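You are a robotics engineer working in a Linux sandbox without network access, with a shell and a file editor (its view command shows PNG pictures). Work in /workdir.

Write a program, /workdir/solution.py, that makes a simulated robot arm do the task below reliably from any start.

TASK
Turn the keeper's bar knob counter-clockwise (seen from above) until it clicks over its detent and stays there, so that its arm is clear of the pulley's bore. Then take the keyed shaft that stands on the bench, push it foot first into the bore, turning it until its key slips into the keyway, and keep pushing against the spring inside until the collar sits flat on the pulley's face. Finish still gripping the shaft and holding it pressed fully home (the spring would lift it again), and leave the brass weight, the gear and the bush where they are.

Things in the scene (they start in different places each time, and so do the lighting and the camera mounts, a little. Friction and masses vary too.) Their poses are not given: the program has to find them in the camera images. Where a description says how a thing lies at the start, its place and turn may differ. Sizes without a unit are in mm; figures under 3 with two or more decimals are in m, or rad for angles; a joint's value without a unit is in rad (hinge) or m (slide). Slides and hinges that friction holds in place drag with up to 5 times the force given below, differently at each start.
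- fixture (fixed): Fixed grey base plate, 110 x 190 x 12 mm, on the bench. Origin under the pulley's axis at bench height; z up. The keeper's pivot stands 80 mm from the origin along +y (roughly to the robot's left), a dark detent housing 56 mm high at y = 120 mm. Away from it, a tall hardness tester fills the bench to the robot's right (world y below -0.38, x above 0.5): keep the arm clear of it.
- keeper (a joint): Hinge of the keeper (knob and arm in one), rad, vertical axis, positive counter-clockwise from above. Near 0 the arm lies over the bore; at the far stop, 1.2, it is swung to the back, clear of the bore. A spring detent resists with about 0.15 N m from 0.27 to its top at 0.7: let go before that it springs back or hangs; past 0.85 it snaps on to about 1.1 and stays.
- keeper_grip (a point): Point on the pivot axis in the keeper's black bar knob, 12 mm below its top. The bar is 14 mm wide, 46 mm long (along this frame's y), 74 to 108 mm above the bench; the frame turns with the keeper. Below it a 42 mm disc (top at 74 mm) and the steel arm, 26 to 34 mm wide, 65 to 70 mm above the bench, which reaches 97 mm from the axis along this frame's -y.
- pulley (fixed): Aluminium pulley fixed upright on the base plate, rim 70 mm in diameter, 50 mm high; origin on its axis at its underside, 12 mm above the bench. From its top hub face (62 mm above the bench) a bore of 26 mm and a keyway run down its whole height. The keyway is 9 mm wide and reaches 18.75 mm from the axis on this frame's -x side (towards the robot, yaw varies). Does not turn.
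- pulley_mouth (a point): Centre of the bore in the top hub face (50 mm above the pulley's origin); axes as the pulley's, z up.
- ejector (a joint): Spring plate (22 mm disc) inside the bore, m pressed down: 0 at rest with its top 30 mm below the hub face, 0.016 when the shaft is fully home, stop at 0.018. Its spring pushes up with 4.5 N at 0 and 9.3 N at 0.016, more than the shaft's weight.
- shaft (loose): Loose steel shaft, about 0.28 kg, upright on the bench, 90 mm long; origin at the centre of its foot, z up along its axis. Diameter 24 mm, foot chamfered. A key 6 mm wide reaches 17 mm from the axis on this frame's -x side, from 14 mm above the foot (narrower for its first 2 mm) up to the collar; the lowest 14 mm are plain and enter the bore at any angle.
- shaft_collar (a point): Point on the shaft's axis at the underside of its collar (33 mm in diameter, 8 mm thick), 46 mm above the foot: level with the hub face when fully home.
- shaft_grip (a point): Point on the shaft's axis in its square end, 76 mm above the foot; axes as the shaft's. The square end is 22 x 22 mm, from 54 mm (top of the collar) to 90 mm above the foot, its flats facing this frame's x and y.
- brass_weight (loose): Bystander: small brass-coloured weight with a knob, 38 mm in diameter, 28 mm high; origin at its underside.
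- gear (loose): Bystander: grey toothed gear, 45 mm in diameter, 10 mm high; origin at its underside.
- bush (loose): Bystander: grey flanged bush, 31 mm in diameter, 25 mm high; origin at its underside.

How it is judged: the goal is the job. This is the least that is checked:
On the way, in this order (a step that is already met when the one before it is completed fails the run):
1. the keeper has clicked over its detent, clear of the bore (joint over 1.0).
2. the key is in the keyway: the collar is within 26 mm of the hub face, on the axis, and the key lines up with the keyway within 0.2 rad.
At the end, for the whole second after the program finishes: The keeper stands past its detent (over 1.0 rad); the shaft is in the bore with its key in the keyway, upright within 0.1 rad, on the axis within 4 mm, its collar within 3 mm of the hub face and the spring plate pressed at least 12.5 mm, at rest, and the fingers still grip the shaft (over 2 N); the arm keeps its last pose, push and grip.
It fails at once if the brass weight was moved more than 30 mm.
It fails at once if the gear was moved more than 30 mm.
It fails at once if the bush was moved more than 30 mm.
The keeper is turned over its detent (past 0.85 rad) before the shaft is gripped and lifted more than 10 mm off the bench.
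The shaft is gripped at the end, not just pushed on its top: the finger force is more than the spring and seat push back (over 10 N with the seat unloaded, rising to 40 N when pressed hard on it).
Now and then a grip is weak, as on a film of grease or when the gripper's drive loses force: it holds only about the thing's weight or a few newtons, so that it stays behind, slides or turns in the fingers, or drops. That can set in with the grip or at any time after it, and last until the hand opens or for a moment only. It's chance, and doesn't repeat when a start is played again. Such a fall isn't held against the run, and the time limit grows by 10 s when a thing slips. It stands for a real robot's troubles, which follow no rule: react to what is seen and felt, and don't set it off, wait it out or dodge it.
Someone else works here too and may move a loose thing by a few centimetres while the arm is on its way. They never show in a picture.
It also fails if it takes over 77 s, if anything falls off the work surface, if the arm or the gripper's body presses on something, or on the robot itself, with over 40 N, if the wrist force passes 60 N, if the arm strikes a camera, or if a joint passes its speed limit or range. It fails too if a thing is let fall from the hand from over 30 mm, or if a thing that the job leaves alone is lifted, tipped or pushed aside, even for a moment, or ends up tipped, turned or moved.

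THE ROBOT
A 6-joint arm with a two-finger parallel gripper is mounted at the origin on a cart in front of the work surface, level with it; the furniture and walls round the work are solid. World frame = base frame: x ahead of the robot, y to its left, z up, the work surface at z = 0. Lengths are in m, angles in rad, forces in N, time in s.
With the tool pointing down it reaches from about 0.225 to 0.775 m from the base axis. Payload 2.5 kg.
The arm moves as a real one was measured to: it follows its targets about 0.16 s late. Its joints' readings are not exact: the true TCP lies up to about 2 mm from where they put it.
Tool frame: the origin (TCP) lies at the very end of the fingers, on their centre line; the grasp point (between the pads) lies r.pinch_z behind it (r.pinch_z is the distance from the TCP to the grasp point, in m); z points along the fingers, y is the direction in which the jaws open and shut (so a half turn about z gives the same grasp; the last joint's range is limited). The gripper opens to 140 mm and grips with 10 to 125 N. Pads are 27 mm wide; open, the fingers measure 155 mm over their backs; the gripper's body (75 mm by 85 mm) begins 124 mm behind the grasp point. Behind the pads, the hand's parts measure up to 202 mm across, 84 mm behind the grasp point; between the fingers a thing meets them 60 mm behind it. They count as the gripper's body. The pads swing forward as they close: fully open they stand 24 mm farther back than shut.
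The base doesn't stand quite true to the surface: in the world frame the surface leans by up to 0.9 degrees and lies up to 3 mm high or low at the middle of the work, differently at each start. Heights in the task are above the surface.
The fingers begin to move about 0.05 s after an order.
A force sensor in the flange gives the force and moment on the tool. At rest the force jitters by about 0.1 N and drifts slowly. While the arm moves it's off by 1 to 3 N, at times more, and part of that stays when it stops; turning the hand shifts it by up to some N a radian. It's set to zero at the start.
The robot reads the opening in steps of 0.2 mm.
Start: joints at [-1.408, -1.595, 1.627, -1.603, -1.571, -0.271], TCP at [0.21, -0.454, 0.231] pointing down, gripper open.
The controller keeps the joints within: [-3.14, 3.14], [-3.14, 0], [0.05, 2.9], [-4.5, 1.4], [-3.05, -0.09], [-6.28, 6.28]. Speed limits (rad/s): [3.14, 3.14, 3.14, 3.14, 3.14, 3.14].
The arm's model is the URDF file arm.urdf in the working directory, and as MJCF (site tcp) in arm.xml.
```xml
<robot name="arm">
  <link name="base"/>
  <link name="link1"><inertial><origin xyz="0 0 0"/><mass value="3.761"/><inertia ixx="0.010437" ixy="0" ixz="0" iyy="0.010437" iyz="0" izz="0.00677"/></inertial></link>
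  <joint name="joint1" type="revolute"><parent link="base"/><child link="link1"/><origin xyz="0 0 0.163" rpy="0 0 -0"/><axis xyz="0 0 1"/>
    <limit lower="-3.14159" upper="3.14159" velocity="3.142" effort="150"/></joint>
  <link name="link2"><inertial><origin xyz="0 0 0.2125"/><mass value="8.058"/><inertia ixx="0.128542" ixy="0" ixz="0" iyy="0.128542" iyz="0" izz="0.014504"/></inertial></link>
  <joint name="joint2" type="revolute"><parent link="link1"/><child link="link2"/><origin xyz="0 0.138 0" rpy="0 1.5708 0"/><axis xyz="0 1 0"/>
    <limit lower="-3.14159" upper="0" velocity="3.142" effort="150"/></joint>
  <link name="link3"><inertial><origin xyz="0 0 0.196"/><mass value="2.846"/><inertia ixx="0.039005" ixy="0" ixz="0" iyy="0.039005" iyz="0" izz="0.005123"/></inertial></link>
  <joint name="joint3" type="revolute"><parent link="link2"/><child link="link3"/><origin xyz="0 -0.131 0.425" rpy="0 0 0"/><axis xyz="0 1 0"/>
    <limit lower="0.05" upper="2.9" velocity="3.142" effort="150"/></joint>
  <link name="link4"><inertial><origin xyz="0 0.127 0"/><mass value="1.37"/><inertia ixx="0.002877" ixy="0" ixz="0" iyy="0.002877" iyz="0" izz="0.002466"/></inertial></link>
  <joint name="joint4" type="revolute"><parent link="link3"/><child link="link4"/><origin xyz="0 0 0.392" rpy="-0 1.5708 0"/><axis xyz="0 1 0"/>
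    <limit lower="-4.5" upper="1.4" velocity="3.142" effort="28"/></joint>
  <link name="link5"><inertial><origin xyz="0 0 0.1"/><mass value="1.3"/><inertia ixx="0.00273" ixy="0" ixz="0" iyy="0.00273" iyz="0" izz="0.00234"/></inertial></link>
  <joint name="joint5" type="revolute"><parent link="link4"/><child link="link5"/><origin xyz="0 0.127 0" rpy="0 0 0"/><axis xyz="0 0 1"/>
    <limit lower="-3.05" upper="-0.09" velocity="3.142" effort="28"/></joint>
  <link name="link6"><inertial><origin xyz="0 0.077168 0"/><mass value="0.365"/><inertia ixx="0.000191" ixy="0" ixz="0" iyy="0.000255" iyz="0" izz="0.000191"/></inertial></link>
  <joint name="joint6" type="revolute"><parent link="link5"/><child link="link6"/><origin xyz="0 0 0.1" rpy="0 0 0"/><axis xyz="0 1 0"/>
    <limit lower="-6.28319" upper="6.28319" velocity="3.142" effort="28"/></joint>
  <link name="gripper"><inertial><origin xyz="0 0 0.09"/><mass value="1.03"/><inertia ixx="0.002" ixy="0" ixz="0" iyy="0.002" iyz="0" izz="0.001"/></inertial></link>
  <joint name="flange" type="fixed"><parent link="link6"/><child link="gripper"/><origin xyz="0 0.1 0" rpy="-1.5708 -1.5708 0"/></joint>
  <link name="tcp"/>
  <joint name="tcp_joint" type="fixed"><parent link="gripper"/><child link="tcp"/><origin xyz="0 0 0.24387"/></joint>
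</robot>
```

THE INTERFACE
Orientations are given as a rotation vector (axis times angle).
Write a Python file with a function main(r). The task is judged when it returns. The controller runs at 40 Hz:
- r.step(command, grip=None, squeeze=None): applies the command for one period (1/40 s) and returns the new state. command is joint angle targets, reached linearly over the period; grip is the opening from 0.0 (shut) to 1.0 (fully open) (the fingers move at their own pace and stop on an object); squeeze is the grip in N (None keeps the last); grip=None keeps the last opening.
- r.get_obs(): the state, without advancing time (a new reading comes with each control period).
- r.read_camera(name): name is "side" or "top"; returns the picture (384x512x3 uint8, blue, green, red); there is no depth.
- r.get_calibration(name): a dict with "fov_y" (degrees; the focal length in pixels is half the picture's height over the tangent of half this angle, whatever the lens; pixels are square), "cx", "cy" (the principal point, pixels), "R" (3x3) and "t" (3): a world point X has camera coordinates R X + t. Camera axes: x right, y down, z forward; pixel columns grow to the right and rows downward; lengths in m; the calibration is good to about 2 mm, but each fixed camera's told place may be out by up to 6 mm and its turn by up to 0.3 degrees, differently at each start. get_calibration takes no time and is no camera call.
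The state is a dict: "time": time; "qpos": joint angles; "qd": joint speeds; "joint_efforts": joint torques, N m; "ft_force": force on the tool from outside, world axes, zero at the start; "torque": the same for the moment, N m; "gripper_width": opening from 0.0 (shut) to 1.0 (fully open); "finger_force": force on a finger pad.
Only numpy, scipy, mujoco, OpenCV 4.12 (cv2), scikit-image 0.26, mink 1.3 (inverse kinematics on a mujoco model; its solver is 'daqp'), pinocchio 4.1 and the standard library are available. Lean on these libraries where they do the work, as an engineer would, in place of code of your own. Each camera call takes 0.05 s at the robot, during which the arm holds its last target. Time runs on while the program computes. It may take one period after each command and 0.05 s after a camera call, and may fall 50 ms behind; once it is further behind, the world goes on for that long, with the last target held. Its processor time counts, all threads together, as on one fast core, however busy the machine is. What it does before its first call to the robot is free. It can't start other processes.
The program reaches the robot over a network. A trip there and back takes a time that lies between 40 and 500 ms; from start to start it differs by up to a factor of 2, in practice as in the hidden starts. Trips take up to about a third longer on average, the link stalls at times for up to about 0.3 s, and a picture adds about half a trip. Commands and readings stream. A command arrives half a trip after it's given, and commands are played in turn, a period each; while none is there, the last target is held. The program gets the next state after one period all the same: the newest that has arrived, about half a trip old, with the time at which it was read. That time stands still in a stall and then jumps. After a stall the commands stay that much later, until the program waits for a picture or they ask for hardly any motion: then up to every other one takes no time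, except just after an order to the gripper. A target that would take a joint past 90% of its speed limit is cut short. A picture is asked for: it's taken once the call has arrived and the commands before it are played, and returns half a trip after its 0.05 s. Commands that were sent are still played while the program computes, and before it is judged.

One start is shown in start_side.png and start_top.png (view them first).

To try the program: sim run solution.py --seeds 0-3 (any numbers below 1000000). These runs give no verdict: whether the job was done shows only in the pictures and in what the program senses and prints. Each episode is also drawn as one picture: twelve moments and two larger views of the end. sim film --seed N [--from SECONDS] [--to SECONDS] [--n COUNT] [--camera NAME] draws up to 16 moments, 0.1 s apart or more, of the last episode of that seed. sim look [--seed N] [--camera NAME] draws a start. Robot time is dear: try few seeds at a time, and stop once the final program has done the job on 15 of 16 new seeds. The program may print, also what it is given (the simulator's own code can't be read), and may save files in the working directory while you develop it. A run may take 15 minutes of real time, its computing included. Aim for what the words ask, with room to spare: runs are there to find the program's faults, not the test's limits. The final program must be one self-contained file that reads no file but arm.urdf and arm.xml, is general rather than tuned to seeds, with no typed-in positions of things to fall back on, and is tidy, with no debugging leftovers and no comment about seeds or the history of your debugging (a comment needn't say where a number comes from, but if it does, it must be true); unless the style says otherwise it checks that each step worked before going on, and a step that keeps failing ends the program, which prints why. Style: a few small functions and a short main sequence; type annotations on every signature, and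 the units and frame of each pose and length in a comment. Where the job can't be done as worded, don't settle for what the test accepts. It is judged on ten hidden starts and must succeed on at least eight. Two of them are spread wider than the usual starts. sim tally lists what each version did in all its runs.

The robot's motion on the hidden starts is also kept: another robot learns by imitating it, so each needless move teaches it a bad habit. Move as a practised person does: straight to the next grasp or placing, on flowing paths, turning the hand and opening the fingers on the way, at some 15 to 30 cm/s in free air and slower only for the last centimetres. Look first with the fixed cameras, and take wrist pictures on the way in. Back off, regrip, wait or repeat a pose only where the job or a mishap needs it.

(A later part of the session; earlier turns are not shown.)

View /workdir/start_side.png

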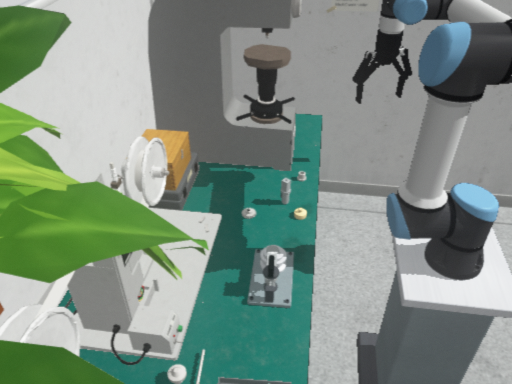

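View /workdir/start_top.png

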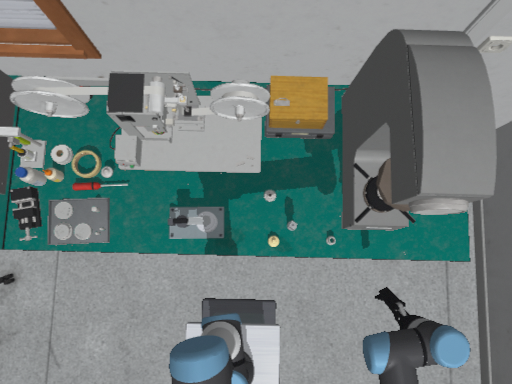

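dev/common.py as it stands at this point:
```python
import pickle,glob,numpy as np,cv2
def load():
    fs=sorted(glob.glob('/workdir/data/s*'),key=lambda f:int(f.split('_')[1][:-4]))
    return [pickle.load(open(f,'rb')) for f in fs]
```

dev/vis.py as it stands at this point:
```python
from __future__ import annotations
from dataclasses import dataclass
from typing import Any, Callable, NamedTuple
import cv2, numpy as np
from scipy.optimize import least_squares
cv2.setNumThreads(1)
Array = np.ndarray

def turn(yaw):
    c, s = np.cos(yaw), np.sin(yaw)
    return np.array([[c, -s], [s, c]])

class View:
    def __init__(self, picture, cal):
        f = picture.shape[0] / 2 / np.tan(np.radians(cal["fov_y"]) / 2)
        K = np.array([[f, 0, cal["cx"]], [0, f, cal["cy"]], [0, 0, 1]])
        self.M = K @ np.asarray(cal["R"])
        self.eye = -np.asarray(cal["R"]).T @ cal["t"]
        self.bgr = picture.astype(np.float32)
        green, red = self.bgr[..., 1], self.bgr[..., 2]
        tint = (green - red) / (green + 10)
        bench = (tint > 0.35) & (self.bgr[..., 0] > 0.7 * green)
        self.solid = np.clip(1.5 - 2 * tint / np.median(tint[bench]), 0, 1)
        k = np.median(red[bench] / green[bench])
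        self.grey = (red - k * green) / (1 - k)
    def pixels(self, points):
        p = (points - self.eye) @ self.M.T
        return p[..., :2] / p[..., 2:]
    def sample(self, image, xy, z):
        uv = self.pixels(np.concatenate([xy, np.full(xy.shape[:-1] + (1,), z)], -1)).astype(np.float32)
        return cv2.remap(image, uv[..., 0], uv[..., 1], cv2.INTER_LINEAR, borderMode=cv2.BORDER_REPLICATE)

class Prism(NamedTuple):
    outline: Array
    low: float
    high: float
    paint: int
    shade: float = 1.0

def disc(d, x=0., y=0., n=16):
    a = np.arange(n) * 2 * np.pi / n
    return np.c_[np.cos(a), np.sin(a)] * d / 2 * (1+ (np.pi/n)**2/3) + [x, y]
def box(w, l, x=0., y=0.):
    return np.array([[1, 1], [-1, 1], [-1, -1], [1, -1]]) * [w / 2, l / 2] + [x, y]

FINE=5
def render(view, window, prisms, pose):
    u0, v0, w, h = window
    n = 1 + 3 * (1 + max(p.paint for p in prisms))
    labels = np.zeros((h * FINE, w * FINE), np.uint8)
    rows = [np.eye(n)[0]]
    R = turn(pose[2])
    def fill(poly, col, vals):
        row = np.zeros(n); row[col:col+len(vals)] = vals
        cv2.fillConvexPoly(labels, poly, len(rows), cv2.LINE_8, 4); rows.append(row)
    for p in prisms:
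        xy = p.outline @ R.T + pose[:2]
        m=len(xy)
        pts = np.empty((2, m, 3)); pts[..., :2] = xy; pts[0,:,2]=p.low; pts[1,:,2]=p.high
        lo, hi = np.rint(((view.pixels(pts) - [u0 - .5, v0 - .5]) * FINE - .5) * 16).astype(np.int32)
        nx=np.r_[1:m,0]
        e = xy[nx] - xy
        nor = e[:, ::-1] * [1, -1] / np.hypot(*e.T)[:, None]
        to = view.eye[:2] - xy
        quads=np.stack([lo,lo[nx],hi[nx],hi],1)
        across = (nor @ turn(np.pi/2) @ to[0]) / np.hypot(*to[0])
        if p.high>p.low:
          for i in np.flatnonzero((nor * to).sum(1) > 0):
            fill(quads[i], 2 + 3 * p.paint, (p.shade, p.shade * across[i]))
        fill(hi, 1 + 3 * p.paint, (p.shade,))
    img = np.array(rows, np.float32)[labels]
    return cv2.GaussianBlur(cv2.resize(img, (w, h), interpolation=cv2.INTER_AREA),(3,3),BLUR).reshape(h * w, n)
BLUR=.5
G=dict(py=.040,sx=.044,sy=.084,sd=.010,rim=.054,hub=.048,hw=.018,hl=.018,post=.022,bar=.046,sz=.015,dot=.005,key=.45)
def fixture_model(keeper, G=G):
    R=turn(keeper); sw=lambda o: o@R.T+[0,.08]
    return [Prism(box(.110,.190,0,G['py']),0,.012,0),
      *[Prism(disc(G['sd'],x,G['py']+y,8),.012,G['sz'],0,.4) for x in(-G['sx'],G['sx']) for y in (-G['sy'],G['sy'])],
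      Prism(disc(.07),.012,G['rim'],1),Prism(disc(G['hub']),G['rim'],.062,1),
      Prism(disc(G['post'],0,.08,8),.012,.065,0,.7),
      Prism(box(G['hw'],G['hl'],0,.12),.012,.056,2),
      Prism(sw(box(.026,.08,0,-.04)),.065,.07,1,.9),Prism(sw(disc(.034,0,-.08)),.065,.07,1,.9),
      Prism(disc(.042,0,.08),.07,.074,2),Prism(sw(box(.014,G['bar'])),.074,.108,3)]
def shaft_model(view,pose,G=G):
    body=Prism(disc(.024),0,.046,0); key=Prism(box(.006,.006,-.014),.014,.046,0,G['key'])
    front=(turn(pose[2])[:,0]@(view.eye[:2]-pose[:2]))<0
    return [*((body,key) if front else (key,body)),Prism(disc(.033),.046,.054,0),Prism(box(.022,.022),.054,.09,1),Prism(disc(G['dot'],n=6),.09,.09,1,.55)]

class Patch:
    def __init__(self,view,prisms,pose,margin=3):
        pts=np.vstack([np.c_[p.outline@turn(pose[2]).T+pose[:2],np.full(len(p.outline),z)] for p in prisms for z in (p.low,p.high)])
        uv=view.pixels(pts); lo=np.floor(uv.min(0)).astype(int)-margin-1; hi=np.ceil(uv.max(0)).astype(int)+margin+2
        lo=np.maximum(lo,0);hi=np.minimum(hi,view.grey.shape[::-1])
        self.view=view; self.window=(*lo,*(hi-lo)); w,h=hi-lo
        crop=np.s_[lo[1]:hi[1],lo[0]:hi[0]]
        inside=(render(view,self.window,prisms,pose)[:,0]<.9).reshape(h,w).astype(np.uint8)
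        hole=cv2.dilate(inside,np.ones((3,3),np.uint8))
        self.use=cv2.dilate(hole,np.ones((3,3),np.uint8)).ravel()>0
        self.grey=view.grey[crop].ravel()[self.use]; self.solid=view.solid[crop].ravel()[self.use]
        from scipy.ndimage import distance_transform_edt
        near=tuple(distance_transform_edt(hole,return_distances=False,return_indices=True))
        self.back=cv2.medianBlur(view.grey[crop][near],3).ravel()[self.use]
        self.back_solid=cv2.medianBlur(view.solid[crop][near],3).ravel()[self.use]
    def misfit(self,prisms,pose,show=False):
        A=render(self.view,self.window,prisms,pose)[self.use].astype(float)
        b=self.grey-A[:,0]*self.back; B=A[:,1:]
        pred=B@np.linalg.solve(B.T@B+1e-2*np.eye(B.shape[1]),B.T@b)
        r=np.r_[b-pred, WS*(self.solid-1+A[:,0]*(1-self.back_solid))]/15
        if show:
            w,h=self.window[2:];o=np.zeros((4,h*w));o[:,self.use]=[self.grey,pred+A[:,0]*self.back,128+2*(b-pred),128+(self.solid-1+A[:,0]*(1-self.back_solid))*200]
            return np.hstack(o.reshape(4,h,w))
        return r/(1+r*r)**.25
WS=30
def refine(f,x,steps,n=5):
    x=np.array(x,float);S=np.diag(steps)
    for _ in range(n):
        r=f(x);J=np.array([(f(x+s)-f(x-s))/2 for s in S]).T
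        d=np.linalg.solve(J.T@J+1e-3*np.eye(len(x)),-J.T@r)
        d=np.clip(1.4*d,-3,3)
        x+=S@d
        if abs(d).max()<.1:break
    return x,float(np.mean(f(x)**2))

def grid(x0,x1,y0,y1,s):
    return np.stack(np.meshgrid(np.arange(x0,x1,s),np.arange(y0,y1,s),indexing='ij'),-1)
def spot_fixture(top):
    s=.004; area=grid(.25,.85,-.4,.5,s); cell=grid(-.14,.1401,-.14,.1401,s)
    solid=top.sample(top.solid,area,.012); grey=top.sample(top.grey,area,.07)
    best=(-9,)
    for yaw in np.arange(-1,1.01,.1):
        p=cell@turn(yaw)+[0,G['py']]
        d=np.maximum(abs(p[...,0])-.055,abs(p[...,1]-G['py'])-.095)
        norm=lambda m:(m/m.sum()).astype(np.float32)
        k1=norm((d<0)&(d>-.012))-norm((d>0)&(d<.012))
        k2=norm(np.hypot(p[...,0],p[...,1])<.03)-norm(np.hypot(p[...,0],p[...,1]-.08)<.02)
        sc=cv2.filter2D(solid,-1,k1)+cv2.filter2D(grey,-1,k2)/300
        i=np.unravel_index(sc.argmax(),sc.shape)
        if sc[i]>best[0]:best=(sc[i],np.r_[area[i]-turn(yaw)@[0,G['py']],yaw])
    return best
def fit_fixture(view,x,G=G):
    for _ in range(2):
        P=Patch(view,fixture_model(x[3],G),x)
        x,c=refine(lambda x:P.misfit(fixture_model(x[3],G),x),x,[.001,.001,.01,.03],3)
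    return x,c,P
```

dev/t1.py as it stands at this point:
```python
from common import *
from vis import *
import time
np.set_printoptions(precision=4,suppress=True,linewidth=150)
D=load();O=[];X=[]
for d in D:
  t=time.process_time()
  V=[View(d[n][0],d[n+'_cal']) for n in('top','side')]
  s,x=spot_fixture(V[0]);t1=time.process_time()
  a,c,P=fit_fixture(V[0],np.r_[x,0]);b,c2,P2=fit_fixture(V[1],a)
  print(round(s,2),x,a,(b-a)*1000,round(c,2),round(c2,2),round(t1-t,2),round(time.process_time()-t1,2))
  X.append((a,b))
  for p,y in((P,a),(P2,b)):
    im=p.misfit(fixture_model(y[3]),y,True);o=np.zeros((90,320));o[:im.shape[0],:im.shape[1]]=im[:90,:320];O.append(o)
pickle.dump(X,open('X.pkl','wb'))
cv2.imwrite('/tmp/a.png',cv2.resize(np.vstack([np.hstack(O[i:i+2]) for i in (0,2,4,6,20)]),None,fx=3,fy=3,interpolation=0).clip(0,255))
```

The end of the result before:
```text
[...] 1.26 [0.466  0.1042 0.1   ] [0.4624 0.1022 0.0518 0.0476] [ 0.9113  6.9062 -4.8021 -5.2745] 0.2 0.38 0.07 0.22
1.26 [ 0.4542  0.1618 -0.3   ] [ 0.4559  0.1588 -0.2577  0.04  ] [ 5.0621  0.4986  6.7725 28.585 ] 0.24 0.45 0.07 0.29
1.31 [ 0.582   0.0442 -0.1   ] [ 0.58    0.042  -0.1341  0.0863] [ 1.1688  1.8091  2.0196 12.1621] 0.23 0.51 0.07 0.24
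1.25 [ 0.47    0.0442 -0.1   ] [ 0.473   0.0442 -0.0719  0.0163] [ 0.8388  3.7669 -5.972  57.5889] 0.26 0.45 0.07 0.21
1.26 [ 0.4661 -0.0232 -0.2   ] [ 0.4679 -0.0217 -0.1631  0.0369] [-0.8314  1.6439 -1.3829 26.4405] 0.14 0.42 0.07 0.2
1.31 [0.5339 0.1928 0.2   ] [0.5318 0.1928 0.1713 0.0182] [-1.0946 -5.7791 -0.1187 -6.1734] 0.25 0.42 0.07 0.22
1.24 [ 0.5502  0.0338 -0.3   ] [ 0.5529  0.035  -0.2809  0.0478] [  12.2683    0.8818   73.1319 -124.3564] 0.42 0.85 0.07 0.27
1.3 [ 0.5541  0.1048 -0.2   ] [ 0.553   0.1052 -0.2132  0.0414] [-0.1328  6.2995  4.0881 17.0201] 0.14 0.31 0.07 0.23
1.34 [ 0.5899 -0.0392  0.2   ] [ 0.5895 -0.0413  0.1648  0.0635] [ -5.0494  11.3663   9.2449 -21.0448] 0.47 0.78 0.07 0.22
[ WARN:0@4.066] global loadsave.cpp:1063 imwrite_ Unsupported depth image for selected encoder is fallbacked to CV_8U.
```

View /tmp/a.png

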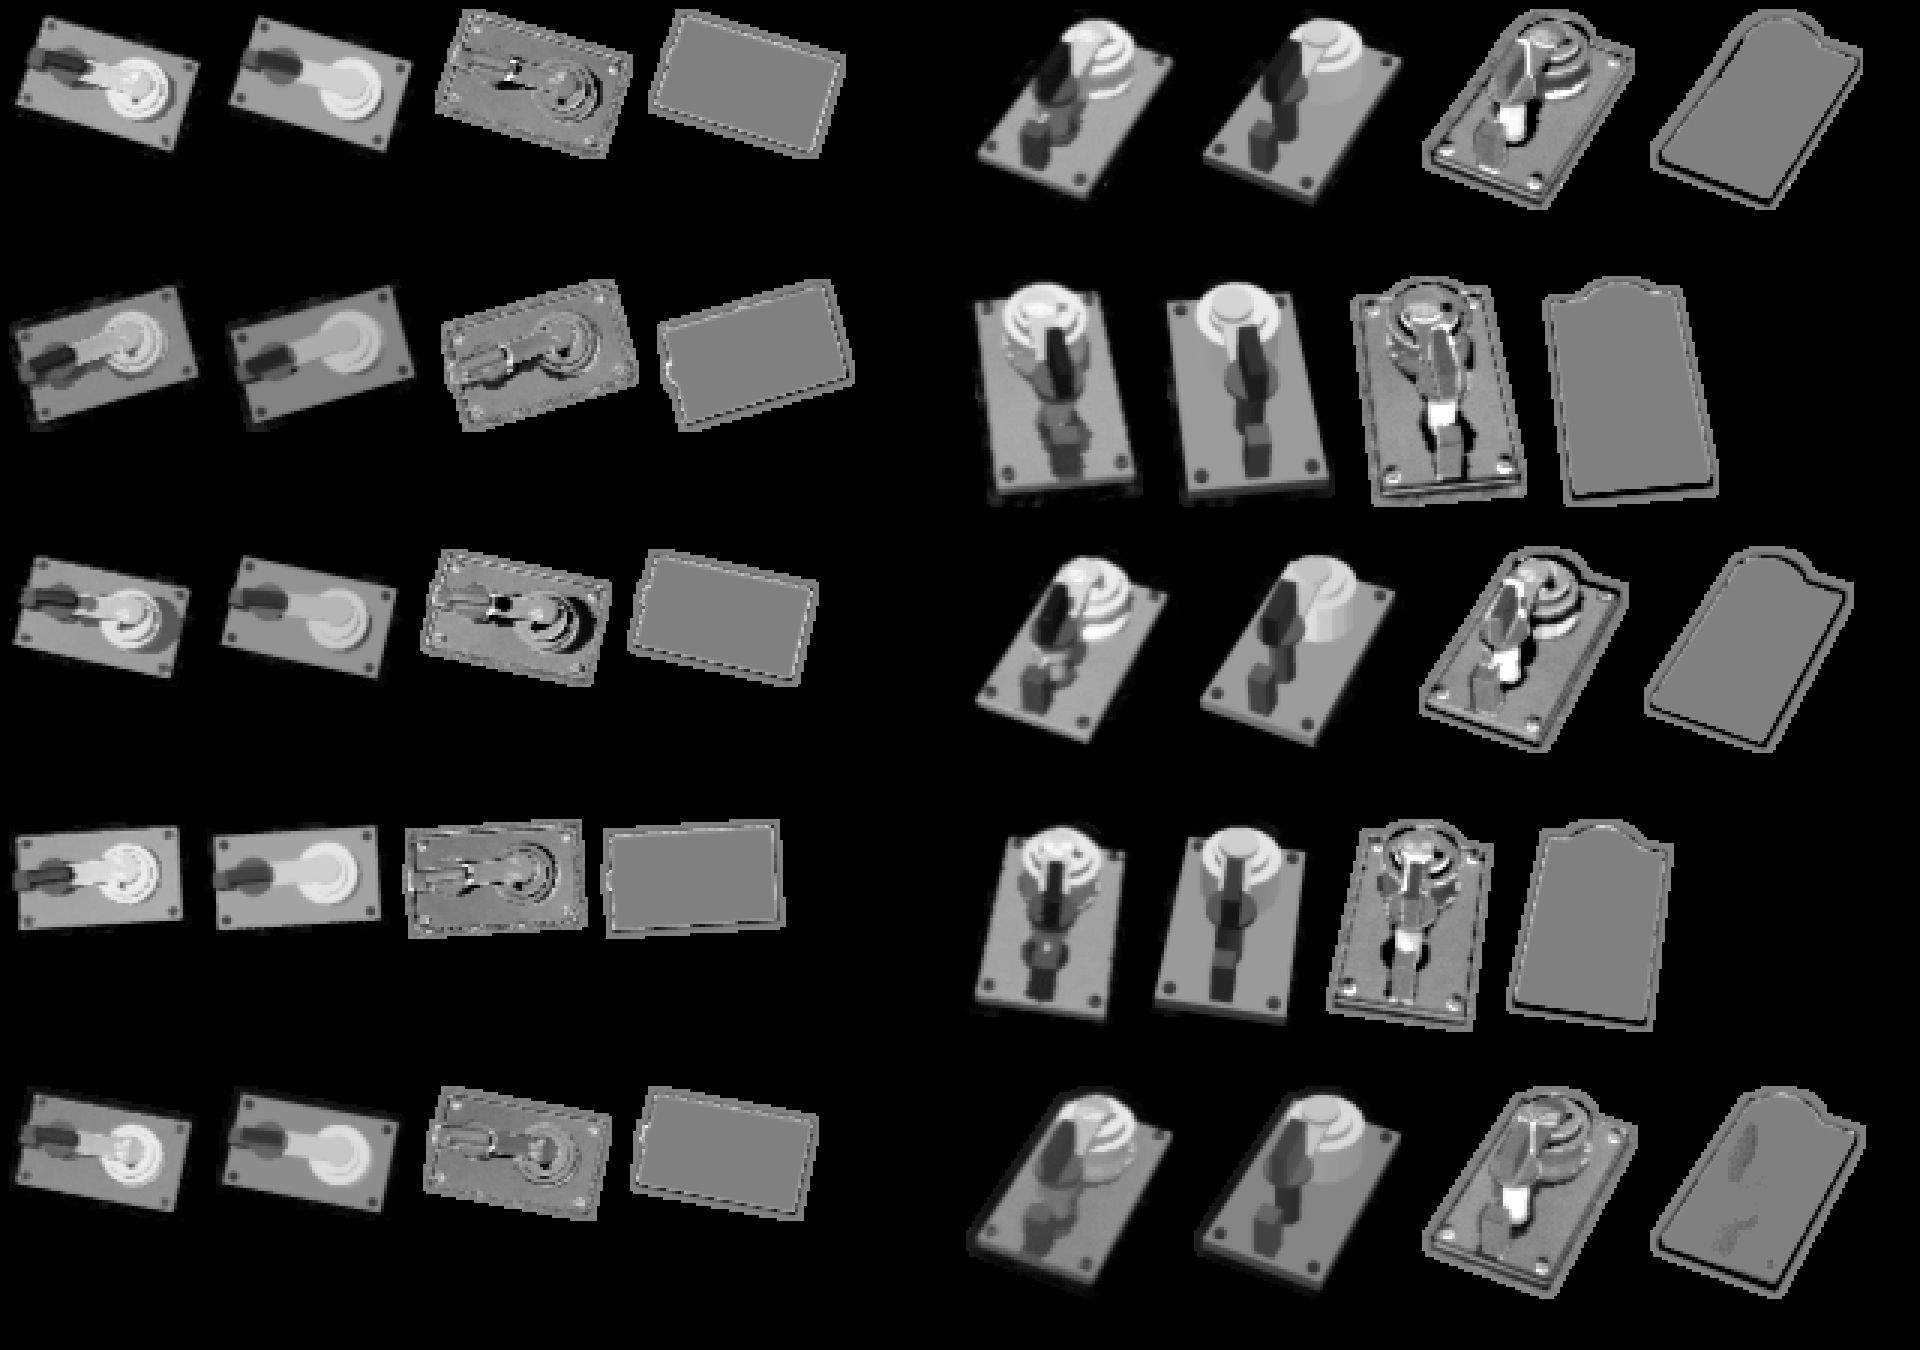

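```bash
cd /workdir/dev; export OMP_NUM_THREADS=1 OPENBLAS_NUM_THREADS=1
python - <<'E'
s=open('vis.py').read()
s=s.replace("def spot_fixture(top):\n    s=.004; area=grid(.25,.85,-.4,.5,s);","def spot_fixture(top,yaws=np.arange(-1,1.01,.1)):\n    s=.004; area=grid(.25,.85,-.4,.5,s);").replace("for yaw in np.arange(-1,1.01,.1):","for yaw in yaws:")
s=s.replace("Prism(disc(G['post'],0,.08,8),.012,.065,0,.7),","Prism(disc(G['foot'],0,.08,12),.012,G['fz'],2),Prism(disc(G['post'],0,.08,8),G['fz'],.065,4),").replace("key=.45","key=.45,foot=.036,fz=.02")
s=s.replace("Prism(sw(box(.026,.08,0,-.04)),.065,.07,1,.9),Prism(sw(disc(.034,0,-.08)),.065,.07,1,.9)","Prism(sw(box(.026,.08,0,-.04)),.065,.07,5),Prism(sw(disc(.034,0,-.08)),.065,.07,5)")
open('vis.py','w').write(s)
E
cat > t2.py <<'E'
from common import *
from vis import *
import vis
np.set_printoptions(precision=4,suppress=True,linewidth=150)
D=load();VV=[[View(d[n][0],d[n+'_cal']) for n in('top','side')] for d in D]
for it in range(3):
  F=[]
  for V in VV:
    s,x=spot_fixture(V[0]);a,c,P=fit_fixture(V[0],np.r_[x,0]);s2,x=spot_fixture(V[1],[a[2]]);b,c2,P2=fit_fixture(V[1],np.r_[x,a[3]])
    F+=[(P,a),(P2,b)]
    if it==2:print(round(s,2),round(s2,2),a,(b-a)*1000,round(c,2),round(c2,2))
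  ks=['py','sx','sy','sd','rim','hub','hw','hl','post','bar','sz','foot','fz']
  f=lambda g:np.concatenate([P.misfit(fixture_model(x[3],{**G,**dict(zip(ks,g))}),x) for P,x in F])
  g,c=refine(f,[G[k] for k in ks],[.0007]*len(ks),3);G.update(zip(ks,g));print(dict(zip(ks,g.round(4).tolist())),c)
for b in (.3,.4,.5,.6,.7,.9):
  vis.BLUR=b;print(b,[np.mean([np.mean(P.misfit(fixture_model(x[3]),x)**2) for P,x in F[k::2]]) for k in (0,1)])
E
python t2.py
```

```text
{'py': 0.0393, 'sx': 0.045, 'sy': 0.0837, 'sd': 0.0076, 'rim': 0.0534, 'hub': 0.0528, 'hw': 0.0207, 'hl': 0.0178, 'post': 0.0283, 'bar': 0.0424, 'sz': 0.0194, 'foot': 0.0361, 'fz': 0.0259} 0.2656103356387822
{'py': 0.0388, 'sx': 0.0451, 'sy': 0.084, 'sd': 0.0077, 'rim': 0.0527, 'hub': 0.0536, 'hw': 0.021, 'hl': 0.0169, 'post': 0.0333, 'bar': 0.0414, 'sz': 0.0191, 'foot': 0.0359, 'fz': 0.0286} 0.25398191766023615
1.33 1.24 [ 0.5554  0.0357 -0.2959  0.042 ] [-7.3755  7.4773  8.1805  9.8904] 0.17 0.28
1.21 1.26 [0.4851 0.2244 0.2685 0.0689] [ 3.7041 -8.6496 -0.7029  1.5216] 0.16 0.25
1.2 1.23 [ 0.5647  0.0687 -0.2479  0.0691] [ 0.8831 10.0443  2.8317 22.9003] 0.34 0.36
1.25 1.21 [0.4624 0.1032 0.0514 0.0347] [ 0.9394  6.2123 -5.0585  4.2189] 0.16 0.21
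1.26 1.26 [ 0.4562  0.1598 -0.2574  0.0574] [ 5.1831 -0.2259  8.6039 12.9827] 0.2 0.26
1.31 1.28 [ 0.5803  0.0432 -0.134   0.0976] [ 1.0872  0.8686  2.6106 -3.4953] 0.17 0.3
1.25 1.23 [ 0.4732  0.0453 -0.0732  0.0608] [ 0.6284  2.8704 -3.6297  9.0159] 0.18 0.28
1.27 1.22 [ 0.468  -0.0209 -0.1632  0.0356] [-0.9956  0.9851 -2.2482 27.8972] 0.13 0.23
1.32 1.29 [0.5318 0.1939 0.1712 0.0154] [-0.9658 -7.0169 -0.9623  7.8832] 0.17 0.23
1.25 1.09 [ 0.5532  0.036  -0.2816  0.0555] [18.5347  4.6092  9.2461 -1.4512] 0.34 0.44
1.3 1.09 [ 0.5533  0.1062 -0.2136  0.0433] [-0.3631  5.2078  3.1719  7.7588] 0.11 0.18
1.33 1.17 [ 0.5895 -0.0403  0.1656  0.076 ] [-6.3262 16.4395  9.2978 17.5515] 0.36 0.45
{'py': 0.0386, 'sx': 0.0451, 'sy': 0.0841, 'sd': 0.008, 'rim': 0.0524, 'hub': 0.0537, 'hw': 0.0213, 'hl': 0.0169, 'post': 0.0354, 'bar': 0.041, 'sz': 0.0188, 'foot': 0.0361, 'fz': 0.0289} 0.24985560641556306
0.3 [np.float64(0.24975335053646805), np.float64(0.35539518095039124)]
0.4 [np.float64(0.2289363162209156), np.float64(0.32625177383628506)]
0.5 [np.float64(0.20717950254730877), np.float64(0.2858184042828547)]
0.6 [np.float64(0.20822536537206213), np.float64(0.264375477784702)]
0.7 [np.float64(0.22112440506295614), np.float64(0.2579604036988676)]
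0.9 [np.float64(0.24665183707243987), np.float64(0.25941795592009476)]
```

```bash
cd /workdir/dev; export OMP_NUM_THREADS=1 OPENBLAS_NUM_THREADS=1
sed -i "s/^BLUR=.5/BLUR=.6/; s/^G=dict(.*/G=dict(py=.039,sx=.045,sy=.084,sd=.008,rim=.053,hub=.053,hw=.021,hl=.017,post=.032,bar=.042,sz=.018,dot=.005,key=.45,foot=.036,fz=.028)/" vis.py
cat >> vis.py <<'E'

def shaft_scores(view,area):
    side=view.eye[:2]-area; side=side[...,::-1]*[1,-1]/np.linalg.norm(side,axis=-1,keepdims=True)
    on=[view.sample(view.solid,area+side*o,z) for z in(.008,.03,.05,.07,.09) for o in(-.007,.007)]
    off=[view.sample(view.solid,area+side*o,z) for z in(.008,.03,.05,.07,.09) for o in(-.024,.024)]
    return np.mean(on,0)+np.min(on,0)-np.mean(off,0)+(view.sample(view.grey,area,.09)-0)/500
def fit_shaft(views,xy,G=G,verbose=False):
    Ps=[];xs=[]
    for v in views:
        x=np.r_[xy,0.]
        for _ in range(2):
            m=[Prism(disc(.024),0,.046,0),Prism(disc(.033),.046,.054,0),Prism(disc(.026),.054,.09,1)]
            P=Patch(v,m,x)
            x[:2],c=refine(lambda p:P.misfit(m,np.r_[p,0]),x[:2],[.001,.001],3)
        Ps.append(Patch(v,[Prism(disc(.034),0.005,.09,0)],x));xs.append(x[:2])
    yaws=np.arange(-np.pi,np.pi,np.pi/18)
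    C=np.array([[np.sum(P.misfit(shaft_model(P.view,np.r_[x,y],G),np.r_[x,y])**2) for y in yaws] for P,x in zip(Ps,xs)])
    return Ps,xs,yaws,C
E
cat > t3.py <<'E'
from common import *
from vis import *
import time
np.set_printoptions(precision=4,suppress=True,linewidth=200)
D=load();VV=[[View(d[n][0],d[n+'_cal']) for n in('top','side')] for d in D];O=[]
for V in VV:
    s,x=spot_fixture(V[0]);a,c,P=fit_fixture(V[0],np.r_[x,0]);s2,x=spot_fixture(V[1],[a[2]]);b,c2,P2=fit_fixture(V[1],np.r_[x,a[3]])
    V[1].eye[:2]+=a[:2]-b[:2];t=time.process_time()
    area=grid(.3,.75,-.42,.4,.003);S=[shaft_scores(v,area) for v in V];S=S[0]+S[1]
    i=np.unravel_index(S.argmax(),S.shape);xy=area[i];far=np.linalg.norm(area-xy,axis=-1)>.03
    Ps,xs,yaws,C=fit_shaft(V,xy);y=yaws[C.sum(0).argmin()]
    R=[refine(lambda p:P.misfit(shaft_model(P.view,p),p),np.r_[x,y],[.0007,.0007,.08]) for P,x in zip(Ps,xs)]
    k=C.sum(0).argmin()
    print(xy,S[i].round(2),S[far].max().round(2),R[0][0],(R[1][0]-R[0][0])*1000,round(R[0][1],2),round(R[1][1],2),(C.sum(0)[(k+np.arange(4)*9)%36]).round(),round(yaws[C[1].argmin()],2),round(time.process_time()-t,2))
    for p,(y,_) in zip(Ps,R):
      im=p.misfit(shaft_model(p.view,y),y,True);o=np.zeros((40,90));o[:im.shape[0],:im.shape[1]]=im[:40,:90];O.append(o)
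cv2.imwrite('/tmp/a.png',cv2.resize(np.vstack([np.hstack(O[i:i+4]) for i in range(0,24,4)]),None,fx=5,fy=5,interpolation=0).clip(0,255).astype('u1'))
E
python t3.py
```

View /tmp/a.png

```text
[ 0.615 -0.303] 4.14 3.74 [ 0.6125 -0.3059  1.8468] [  0.804    7.1159 -17.3199] 0.15 0.13 [228. 229. 287. 270.] -2.79 0.14
[ 0.417 -0.174] 4.69 3.81 [ 0.4206 -0.1797 -3.043 ] [-1.3941 -4.9711  3.2509] 0.17 0.14 [253. 328. 288. 258.] -2.97 0.15
[ 0.483 -0.15 ] 4.66 3.8 [ 0.4806 -0.1529  0.9023] [  1.5439   4.1875 100.7938] 0.17 0.24 [352. 365. 400. 380.] 2.27 0.14
[ 0.57  -0.138] 4.74 3.75 [ 0.5719 -0.1428  2.0076] [-0.8333 -4.7612 -2.8835] 0.26 0.15 [326. 364. 385. 369.] 1.92 0.13
[ 0.492 -0.051] 4.81 3.74 [ 0.4931 -0.0554  2.3253] [  2.3222  -1.4699 -67.8685] 0.28 0.16 [331. 374. 384. 332.] 2.27 0.14
[ 0.531 -0.297] 4.31 3.81 [ 0.5301 -0.3024  1.5859] [  1.1929   5.6937 -38.3929] 0.31 0.15 [328. 361. 341. 369.] 1.57 0.14
[ 0.576 -0.156] 4.8 3.71 [ 0.5787 -0.1616 -2.7267] [ -1.5005  -1.3939 -37.9532] 0.18 0.15 [270. 354. 322. 276.] -2.79 0.12
[ 0.462 -0.219] 4.55 3.78 [ 0.4632 -0.2272  1.25  ] [ 0.2781  1.0417 82.0924] 0.2 0.29 [444. 446. 480. 473.] 1.4 0.13
[ 0.438 -0.303] 4.86 3.78 [ 0.4399 -0.3049 -0.6593] [-0.6584 -7.4212  2.0601] 0.21 0.16 [319. 334. 349. 363.] -0.7 0.14
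[ 0.453 -0.21 ] 4.69 3.8 [ 0.4514 -0.2121 -2.7801] [-0.2513 -5.1299 -0.132 ] 0.2 0.27 [425. 537. 497. 450.] -2.79 0.12
[ 0.471 -0.192] 4.68 3.79 [ 0.4715 -0.1972  2.243 ] [   1.2217    0.8802 -108.6953] 0.19 0.17 [302. 305. 359. 321.] 2.09 0.12
[ 0.507 -0.207] 4.83 3.82 [ 0.507  -0.21    0.9088] [ 1.5567 -1.5706 80.7462] 0.18 0.28 [422. 438. 455. 432.] 1.05 0.14
```

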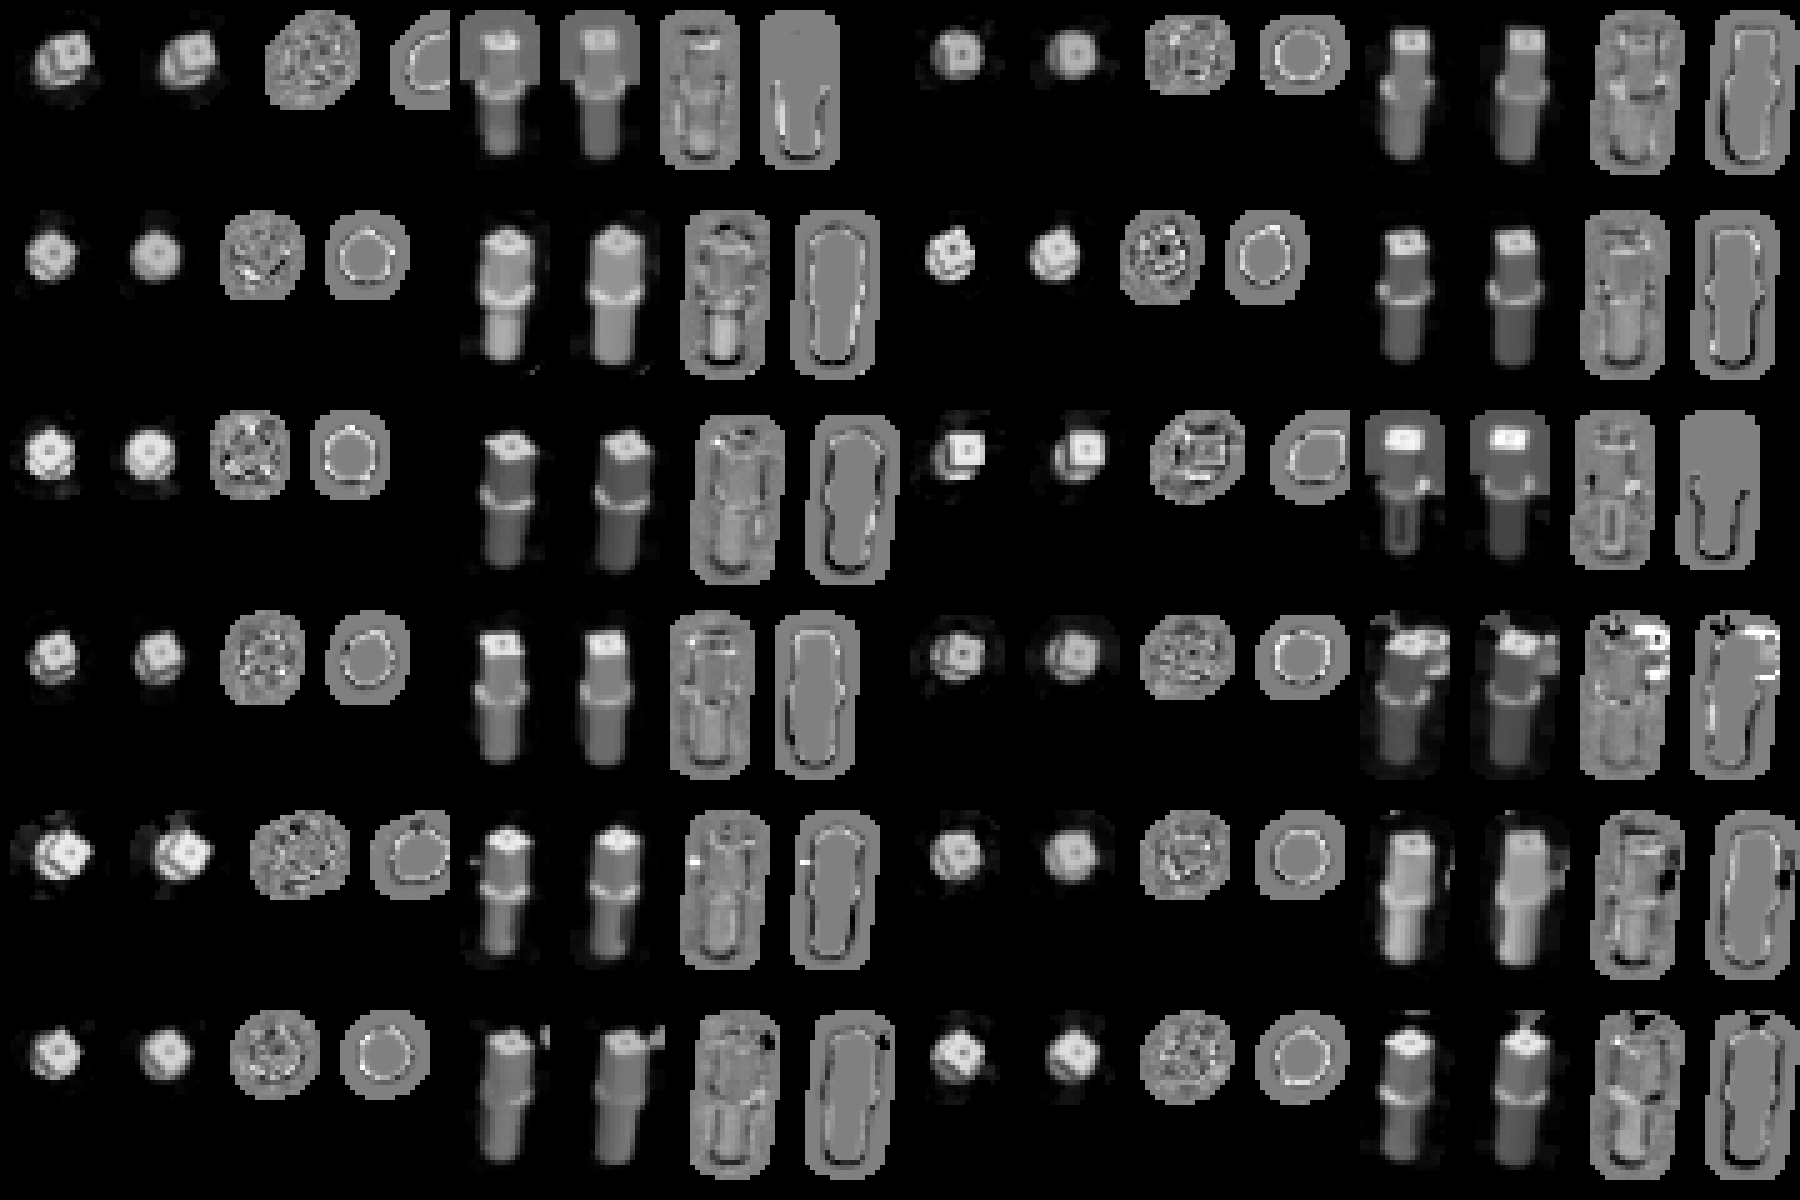

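```bash
cd /workdir/dev; export OMP_NUM_THREADS=1 OPENBLAS_NUM_THREADS=1
python - <<'E'
s=open('vis.py').read()
a=s.index("        self.grey=view.grey[crop]");b=s.index("WS=30")
s=s[:a]+'''        from scipy.ndimage import distance_transform_edt
        near=tuple(distance_transform_edt(hole,return_distances=False,return_indices=True))
        im=np.dstack([view.grey[crop],view.bgr[crop][...,1],view.solid[crop]])
        self.seen=im.reshape(-1,3)[self.use]
        self.back=cv2.medianBlur(im[near],3).reshape(-1,3)[self.use]
    def misfit(self,prisms,pose,show=False):
        A=render(self.view,self.window,prisms,pose)[self.use].astype(float)
        b=self.seen-A[:,:1]*self.back; B=A[:,1:]
        b[:,:2]-=B@np.linalg.solve(B.T@B+1e-2*np.eye(B.shape[1]),B.T@b[:,:2])
        b[:,2]-=1-A[:,0]
        r=(b*W).ravel()
        if show:
            w,h=self.window[2:];o=np.zeros((4,h*w));o[:,self.use]=[self.seen[:,1],self.seen[:,1]-b[:,1],128+2*b[:,1],128+b[:,2]*200]
            return np.hstack(o.reshape(4,h,w))
        return r/(1+r*r)**.25
W=np.array([1/15,1/15,2])
'''+s[b:]
open('vis.py','w').write(s)
E
cat > t4.py <<'E'
from common import *
from vis import *
import vis
np.set_printoptions(precision=3,suppress=True,linewidth=200)
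D=load();VV=[[View(d[n][0],d[n+'_cal']) for n in('top','side')] for d in D];O=[]
true=[-2.87,-3.04,.9,2.0,.75,-1.56,-2.73,2.82,-.66,-2.78,-2.47,-.66];F=[]
for V,ty in zip(VV,true):
    s,x=spot_fixture(V[0]);a,c,P=fit_fixture(V[0],np.r_[x,0]);s2,x=spot_fixture(V[1],[a[2]]);b,c2,P2=fit_fixture(V[1],np.r_[x,a[3]])
    V[1].eye[:2]+=a[:2]-b[:2]
    area=grid(.3,.75,-.42,.4,.003);S=[shaft_scores(v,area) for v in V];S=S[0]+S[1]
    xy=area[np.unravel_index(S.argmax(),S.shape)]
    Ps,xs,yaws,C=fit_shaft(V,xy)
    R=[refine(lambda p:P.misfit(shaft_model(P.view,p),p),np.r_[x,ty],[.0007,.0007,.08]) for P,x in zip(Ps,xs)]
    print(a,(b-a)*1000,R[0][0],(R[1][0]-R[0][0])*1000,round(yaws[C.sum(0).argmin()],2),round(yaws[C[1].argmin()],2))
    F.append((Ps[1],R[1][0]))
    for p,(y,_) in zip(Ps,R):
      im=p.misfit(shaft_model(p.view,y),y,True);o=np.zeros((40,90));o[:im.shape[0],:im.shape[1]]=im[:40,:90];O.append(o)
for key in (.3,.4,.5):
 for w in ([1/15,1/15,2],[1/15,1/15,4],[1/30,1/15,4]):
  vis.W=np.array(w);G['key']=key;m=[]
  for P,x in F:
    c=[refine(lambda p:P.misfit(shaft_model(P.view,np.r_[p,y]),np.r_[p,y]),x[:2],[.0007,.0007],2)[1]*len(P.seen)*3 for y in x[2]+np.arange(4)*np.pi/2]
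    m.append(min(c[1:])-c[0])
  print(key,np.array(w),np.round(m))
cv2.imwrite('/tmp/a.png',cv2.resize(np.vstack([np.hstack(O[i:i+4]) for i in range(0,24,4)]),None,fx=5,fy=5,interpolation=0).clip(0,255).astype('u1'))
E
python t4.py
```

View /tmp/a.png

```text
[ 0.555  0.035 -0.296  0.047] [-7.159  7.289  5.913 -1.883] [ 0.612 -0.306 -2.869] [-0.167  7.911 50.774] -2.79 -2.79
[0.485 0.224 0.27  0.061] [ 3.651 -8.635 -0.709  3.692] [ 0.421 -0.18  -3.056] [-1.321 -4.545 -1.581] -2.97 -2.97
[ 0.564  0.068 -0.248  0.082] [1.144 9.922 3.651 5.338] [ 0.481 -0.153  0.844] [  1.008   5.034 132.222] 0.87 0.87
[0.462 0.103 0.051 0.05 ] [ 0.948  6.354 -4.833 -6.736] [ 0.572 -0.143  2.046] [ -0.682  -4.259 -48.855] 1.92 1.92
[ 0.456  0.16  -0.258  0.036] [ 5.372 -0.303  8.447 28.655] [ 0.493 -0.055  0.75 ] [  2.215  -1.084 -42.627] 0.7 0.7
[ 0.58   0.043 -0.134  0.094] [ 1.105  0.729  2.377 -0.092] [ 0.53  -0.302 -1.546] [1.259 6.299 7.374] -1.57 1.57
[ 0.473  0.045 -0.073  0.071] [ 0.796  3.253 -4.62  -2.381] [ 0.579 -0.162 -2.732] [ -1.625  -1.056 -43.577] -2.79 -2.79
[ 0.468 -0.021 -0.165  0.034] [-0.853  0.813 -1.112 24.873] [ 0.463 -0.227  2.834] [ -0.01    1.809 -13.37 ] 2.79 2.79
[0.532 0.194 0.17  0.015] [ -0.945  -6.744  -0.244 -13.546] [ 0.44  -0.305 -0.672] [-0.403 -7.189 23.992] -0.7 -0.7
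[ 0.553  0.036 -0.281  0.056] [18.394  5.084  8.994 -1.812] [ 0.451 -0.212 -2.768] [ -0.05   -4.728 -28.969] -2.79 -2.79
[ 0.553  0.106 -0.213  0.044] [-0.084  5.346  3.054  1.778] [ 0.471 -0.197 -2.516] [ 1.094  1.57  17.254] -2.44 2.09
[ 0.589 -0.04   0.166  0.074] [-6.096 15.967  8.832 14.859] [ 0.507 -0.21  -0.647] [  1.873  -0.337 -18.634] 0.87 -0.7
0.3 [0.067 0.067 2.   ] [ 35.  20.  12. 102.  27. -14.  74.  40.  39.  51. -24. -30.]
0.3 [0.067 0.067 4.   ] [ 39.  19.  22. 126.  18. -13.  76.  30.  41.  63. -42. -39.]
0.3 [0.033 0.067 4.   ] [ 31.  19.  10.  98.  21.  -0.  69.  29.  21.  55. -38. -35.]
0.4 [0.067 0.067 2.   ] [ 47.  34.   4. 101.  27.  -0.  79.  43.  62.  64.   1.  -9.]
0.4 [0.067 0.067 4.   ] [ 54.  30.  10. 117.  19.   3.  83.  33.  58.  79. -15. -12.]
0.4 [0.033 0.067 4.   ] [ 42.  30.  -1.  81.  23.  10.  78.  34.  37.  74. -19. -14.]
0.5 [0.067 0.067 2.   ] [49. 37. -5. 91. 26.  9. 74. 46. 63. 71. 15. 11.]
0.5 [0.067 0.067 4.   ] [55. 38.  3. 94. 17. 12. 79. 37. 67. 84.  1.  2.]
0.5 [0.033 0.067 4.   ] [47. 39. -9. 63. 24. 16. 78. 37. 52. 78. -2.  2.]
```

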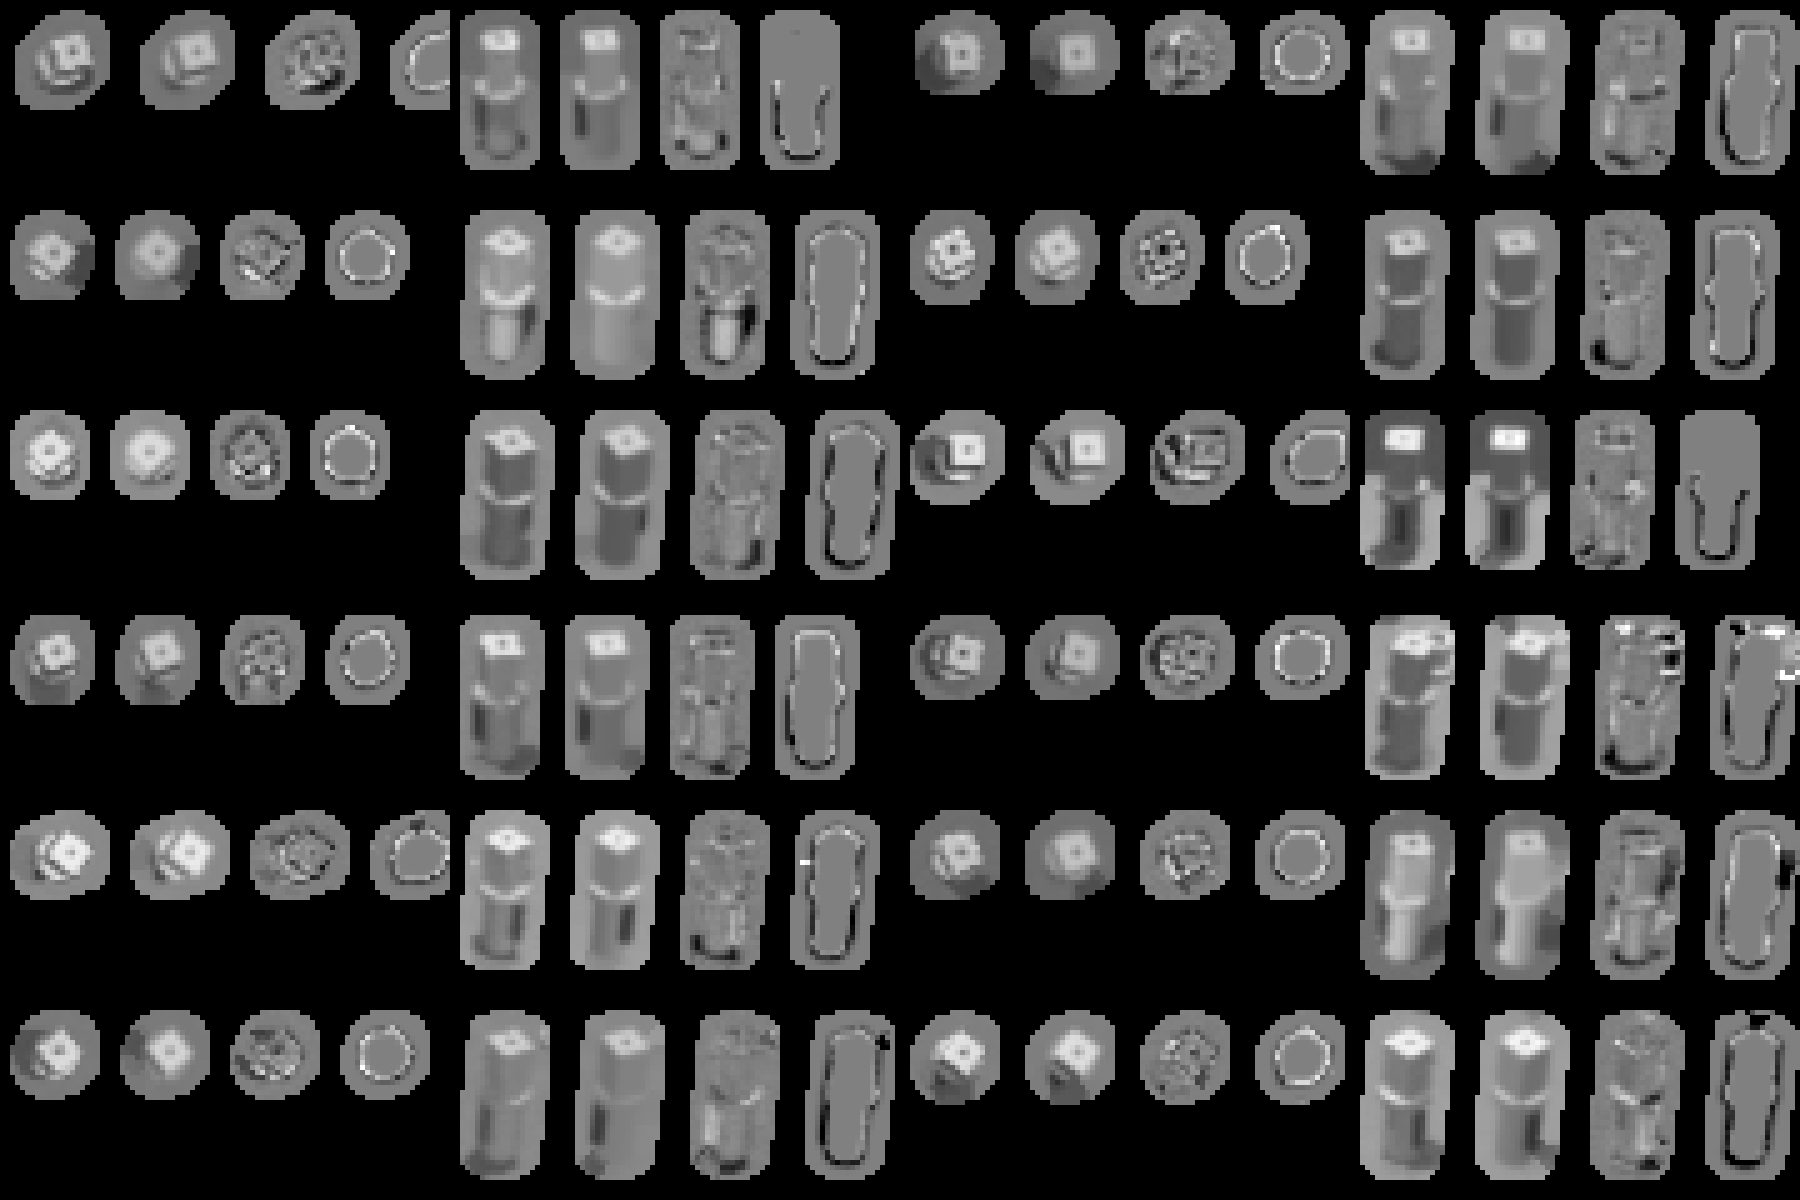

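```bash
cd /workdir/dev; export OMP_NUM_THREADS=1 OPENBLAS_NUM_THREADS=1
sed -i "s/body=Prism(disc(.024),0,.046,0); key=Prism(box(.006,.006,-.014),.014,.046,0,G\['key'\])/body=Prism(disc(.024),0.001,.046,2); key=Prism(box(.006,.006,-.014),.014,.046,G.get('kp',2),G['key'])/; s/key=.45/key=.55/" vis.py
python - <<'E'
s=open('t4.py').read()
a=s.index('for key in');b=s.index("cv2.imwrite")
s=s[:a]+'''for P,x in F:
    m=[]
    for key in (.35,.5,.65):
      G['key']=key
      m.append([refine(lambda p:P.misfit(shaft_model(P.view,np.r_[p,y]),np.r_[p,y]),x[:2],[.0007,.0007],2)[1]*len(P.seen)*3 for y in x[2]+np.arange(4)*np.pi/2])
    m=np.array(m);mm=m.min(0)
    G['kp']=3;G['key']=1;e=[]
    for y in x[2]+np.arange(4)*np.pi/2:
      p=np.r_[x[:2],y];A=render(P.view,P.window,shaft_model(P.view,p),p)[P.use]
      k=A[:,10]+A[:,11];body=A[:,8];g=P.seen[:,1];lv=np.median(g[body>.8])
      ref=lv*(1-A[:,0]-k)+A[:,0]*P.back[:,1]+k*lv
      e.append((k.sum(),(k*(ref-g)).sum()/((k*k).sum()+.5)/lv))
    G['kp']=2
    print((m-m[:,:1])[:,1:].min(1).round(),(mm-mm[0]).round(),np.array(e).T.round(2).tolist())
'''
open('t4.py','w').write(s)
E
python t4.py | tail -12 | sed -E 's/([0-9]\.[0-9]{2})[0-9]+/\1/g'
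```

```text
[50. 60. 51.] [  0. 123. 116.  60.] [[16.0, 18.0, 10.68, 0.0], [0.37, -0.05, -0.07, 0.0]]
[31. 43. 36.] [  0. 126. 105.  43.] [[15.35, 17.60, 11.07, 0.0], [0.37, -0.10, -0.14, 0.0]]
[18. -8. -4.] [ 0. 22. 28. -5.] [[0.92, 4.11, 22.47, 22.39], [0.62, 0.36, 0.14, 0.43]]
[103.  92.  59.] [  0.  91.  59. 100.] [[0.0, 18.28, 19.92, 10.60], [0.0, -0.25, -0.03, -0.55]]
[22. 21. 18.] [  0.  22. 116.  53.] [[5.23, 0.15, 23.0, 23.44], [0.31, 0.00, -0.10, 0.09]]
[-6. 13. 20.] [  0. 137.  20. 142.] [[16.07, 14.47, 0.0, 9.80], [0.40, -0.89, 0.0, -1.08]]
[74. 73. 51.] [  0. 156. 143.  74.] [[17.12, 19.0, 10.64, 0.0], [0.5, -0.10, -0.10, 0.0]]
[31. 35. 35.] [  0.  79. 159.  35.] [[8.96, 20.92, 19.87, 0.0], [0.23, 0.05, -0.5, 0.0]]
[48. 67. 59.] [  0.  64. 103.  97.] [[20.04, 0.92, 4.15, 20.23], [0.34, 0.50, -0.11, 0.10]]
[65. 80. 57.] [  0. 168. 130.  80.] [[18.68, 20.20, 10.35, 0.0], [0.40, 0.18, 0.47, 0.0]]
[-9. 24. 24.] [ 0. 83. 55. 24.] [[21.23, 21.79, 5.36, 0.23], [0.36, -0.02, -0.05, 0.12]]
[-2. 25. 33.] [  0.  23.  63. 107.] [[22.55, 2.03, 3.07, 22.28], [0.38, 0.80, -0.33, -0.12]]
```

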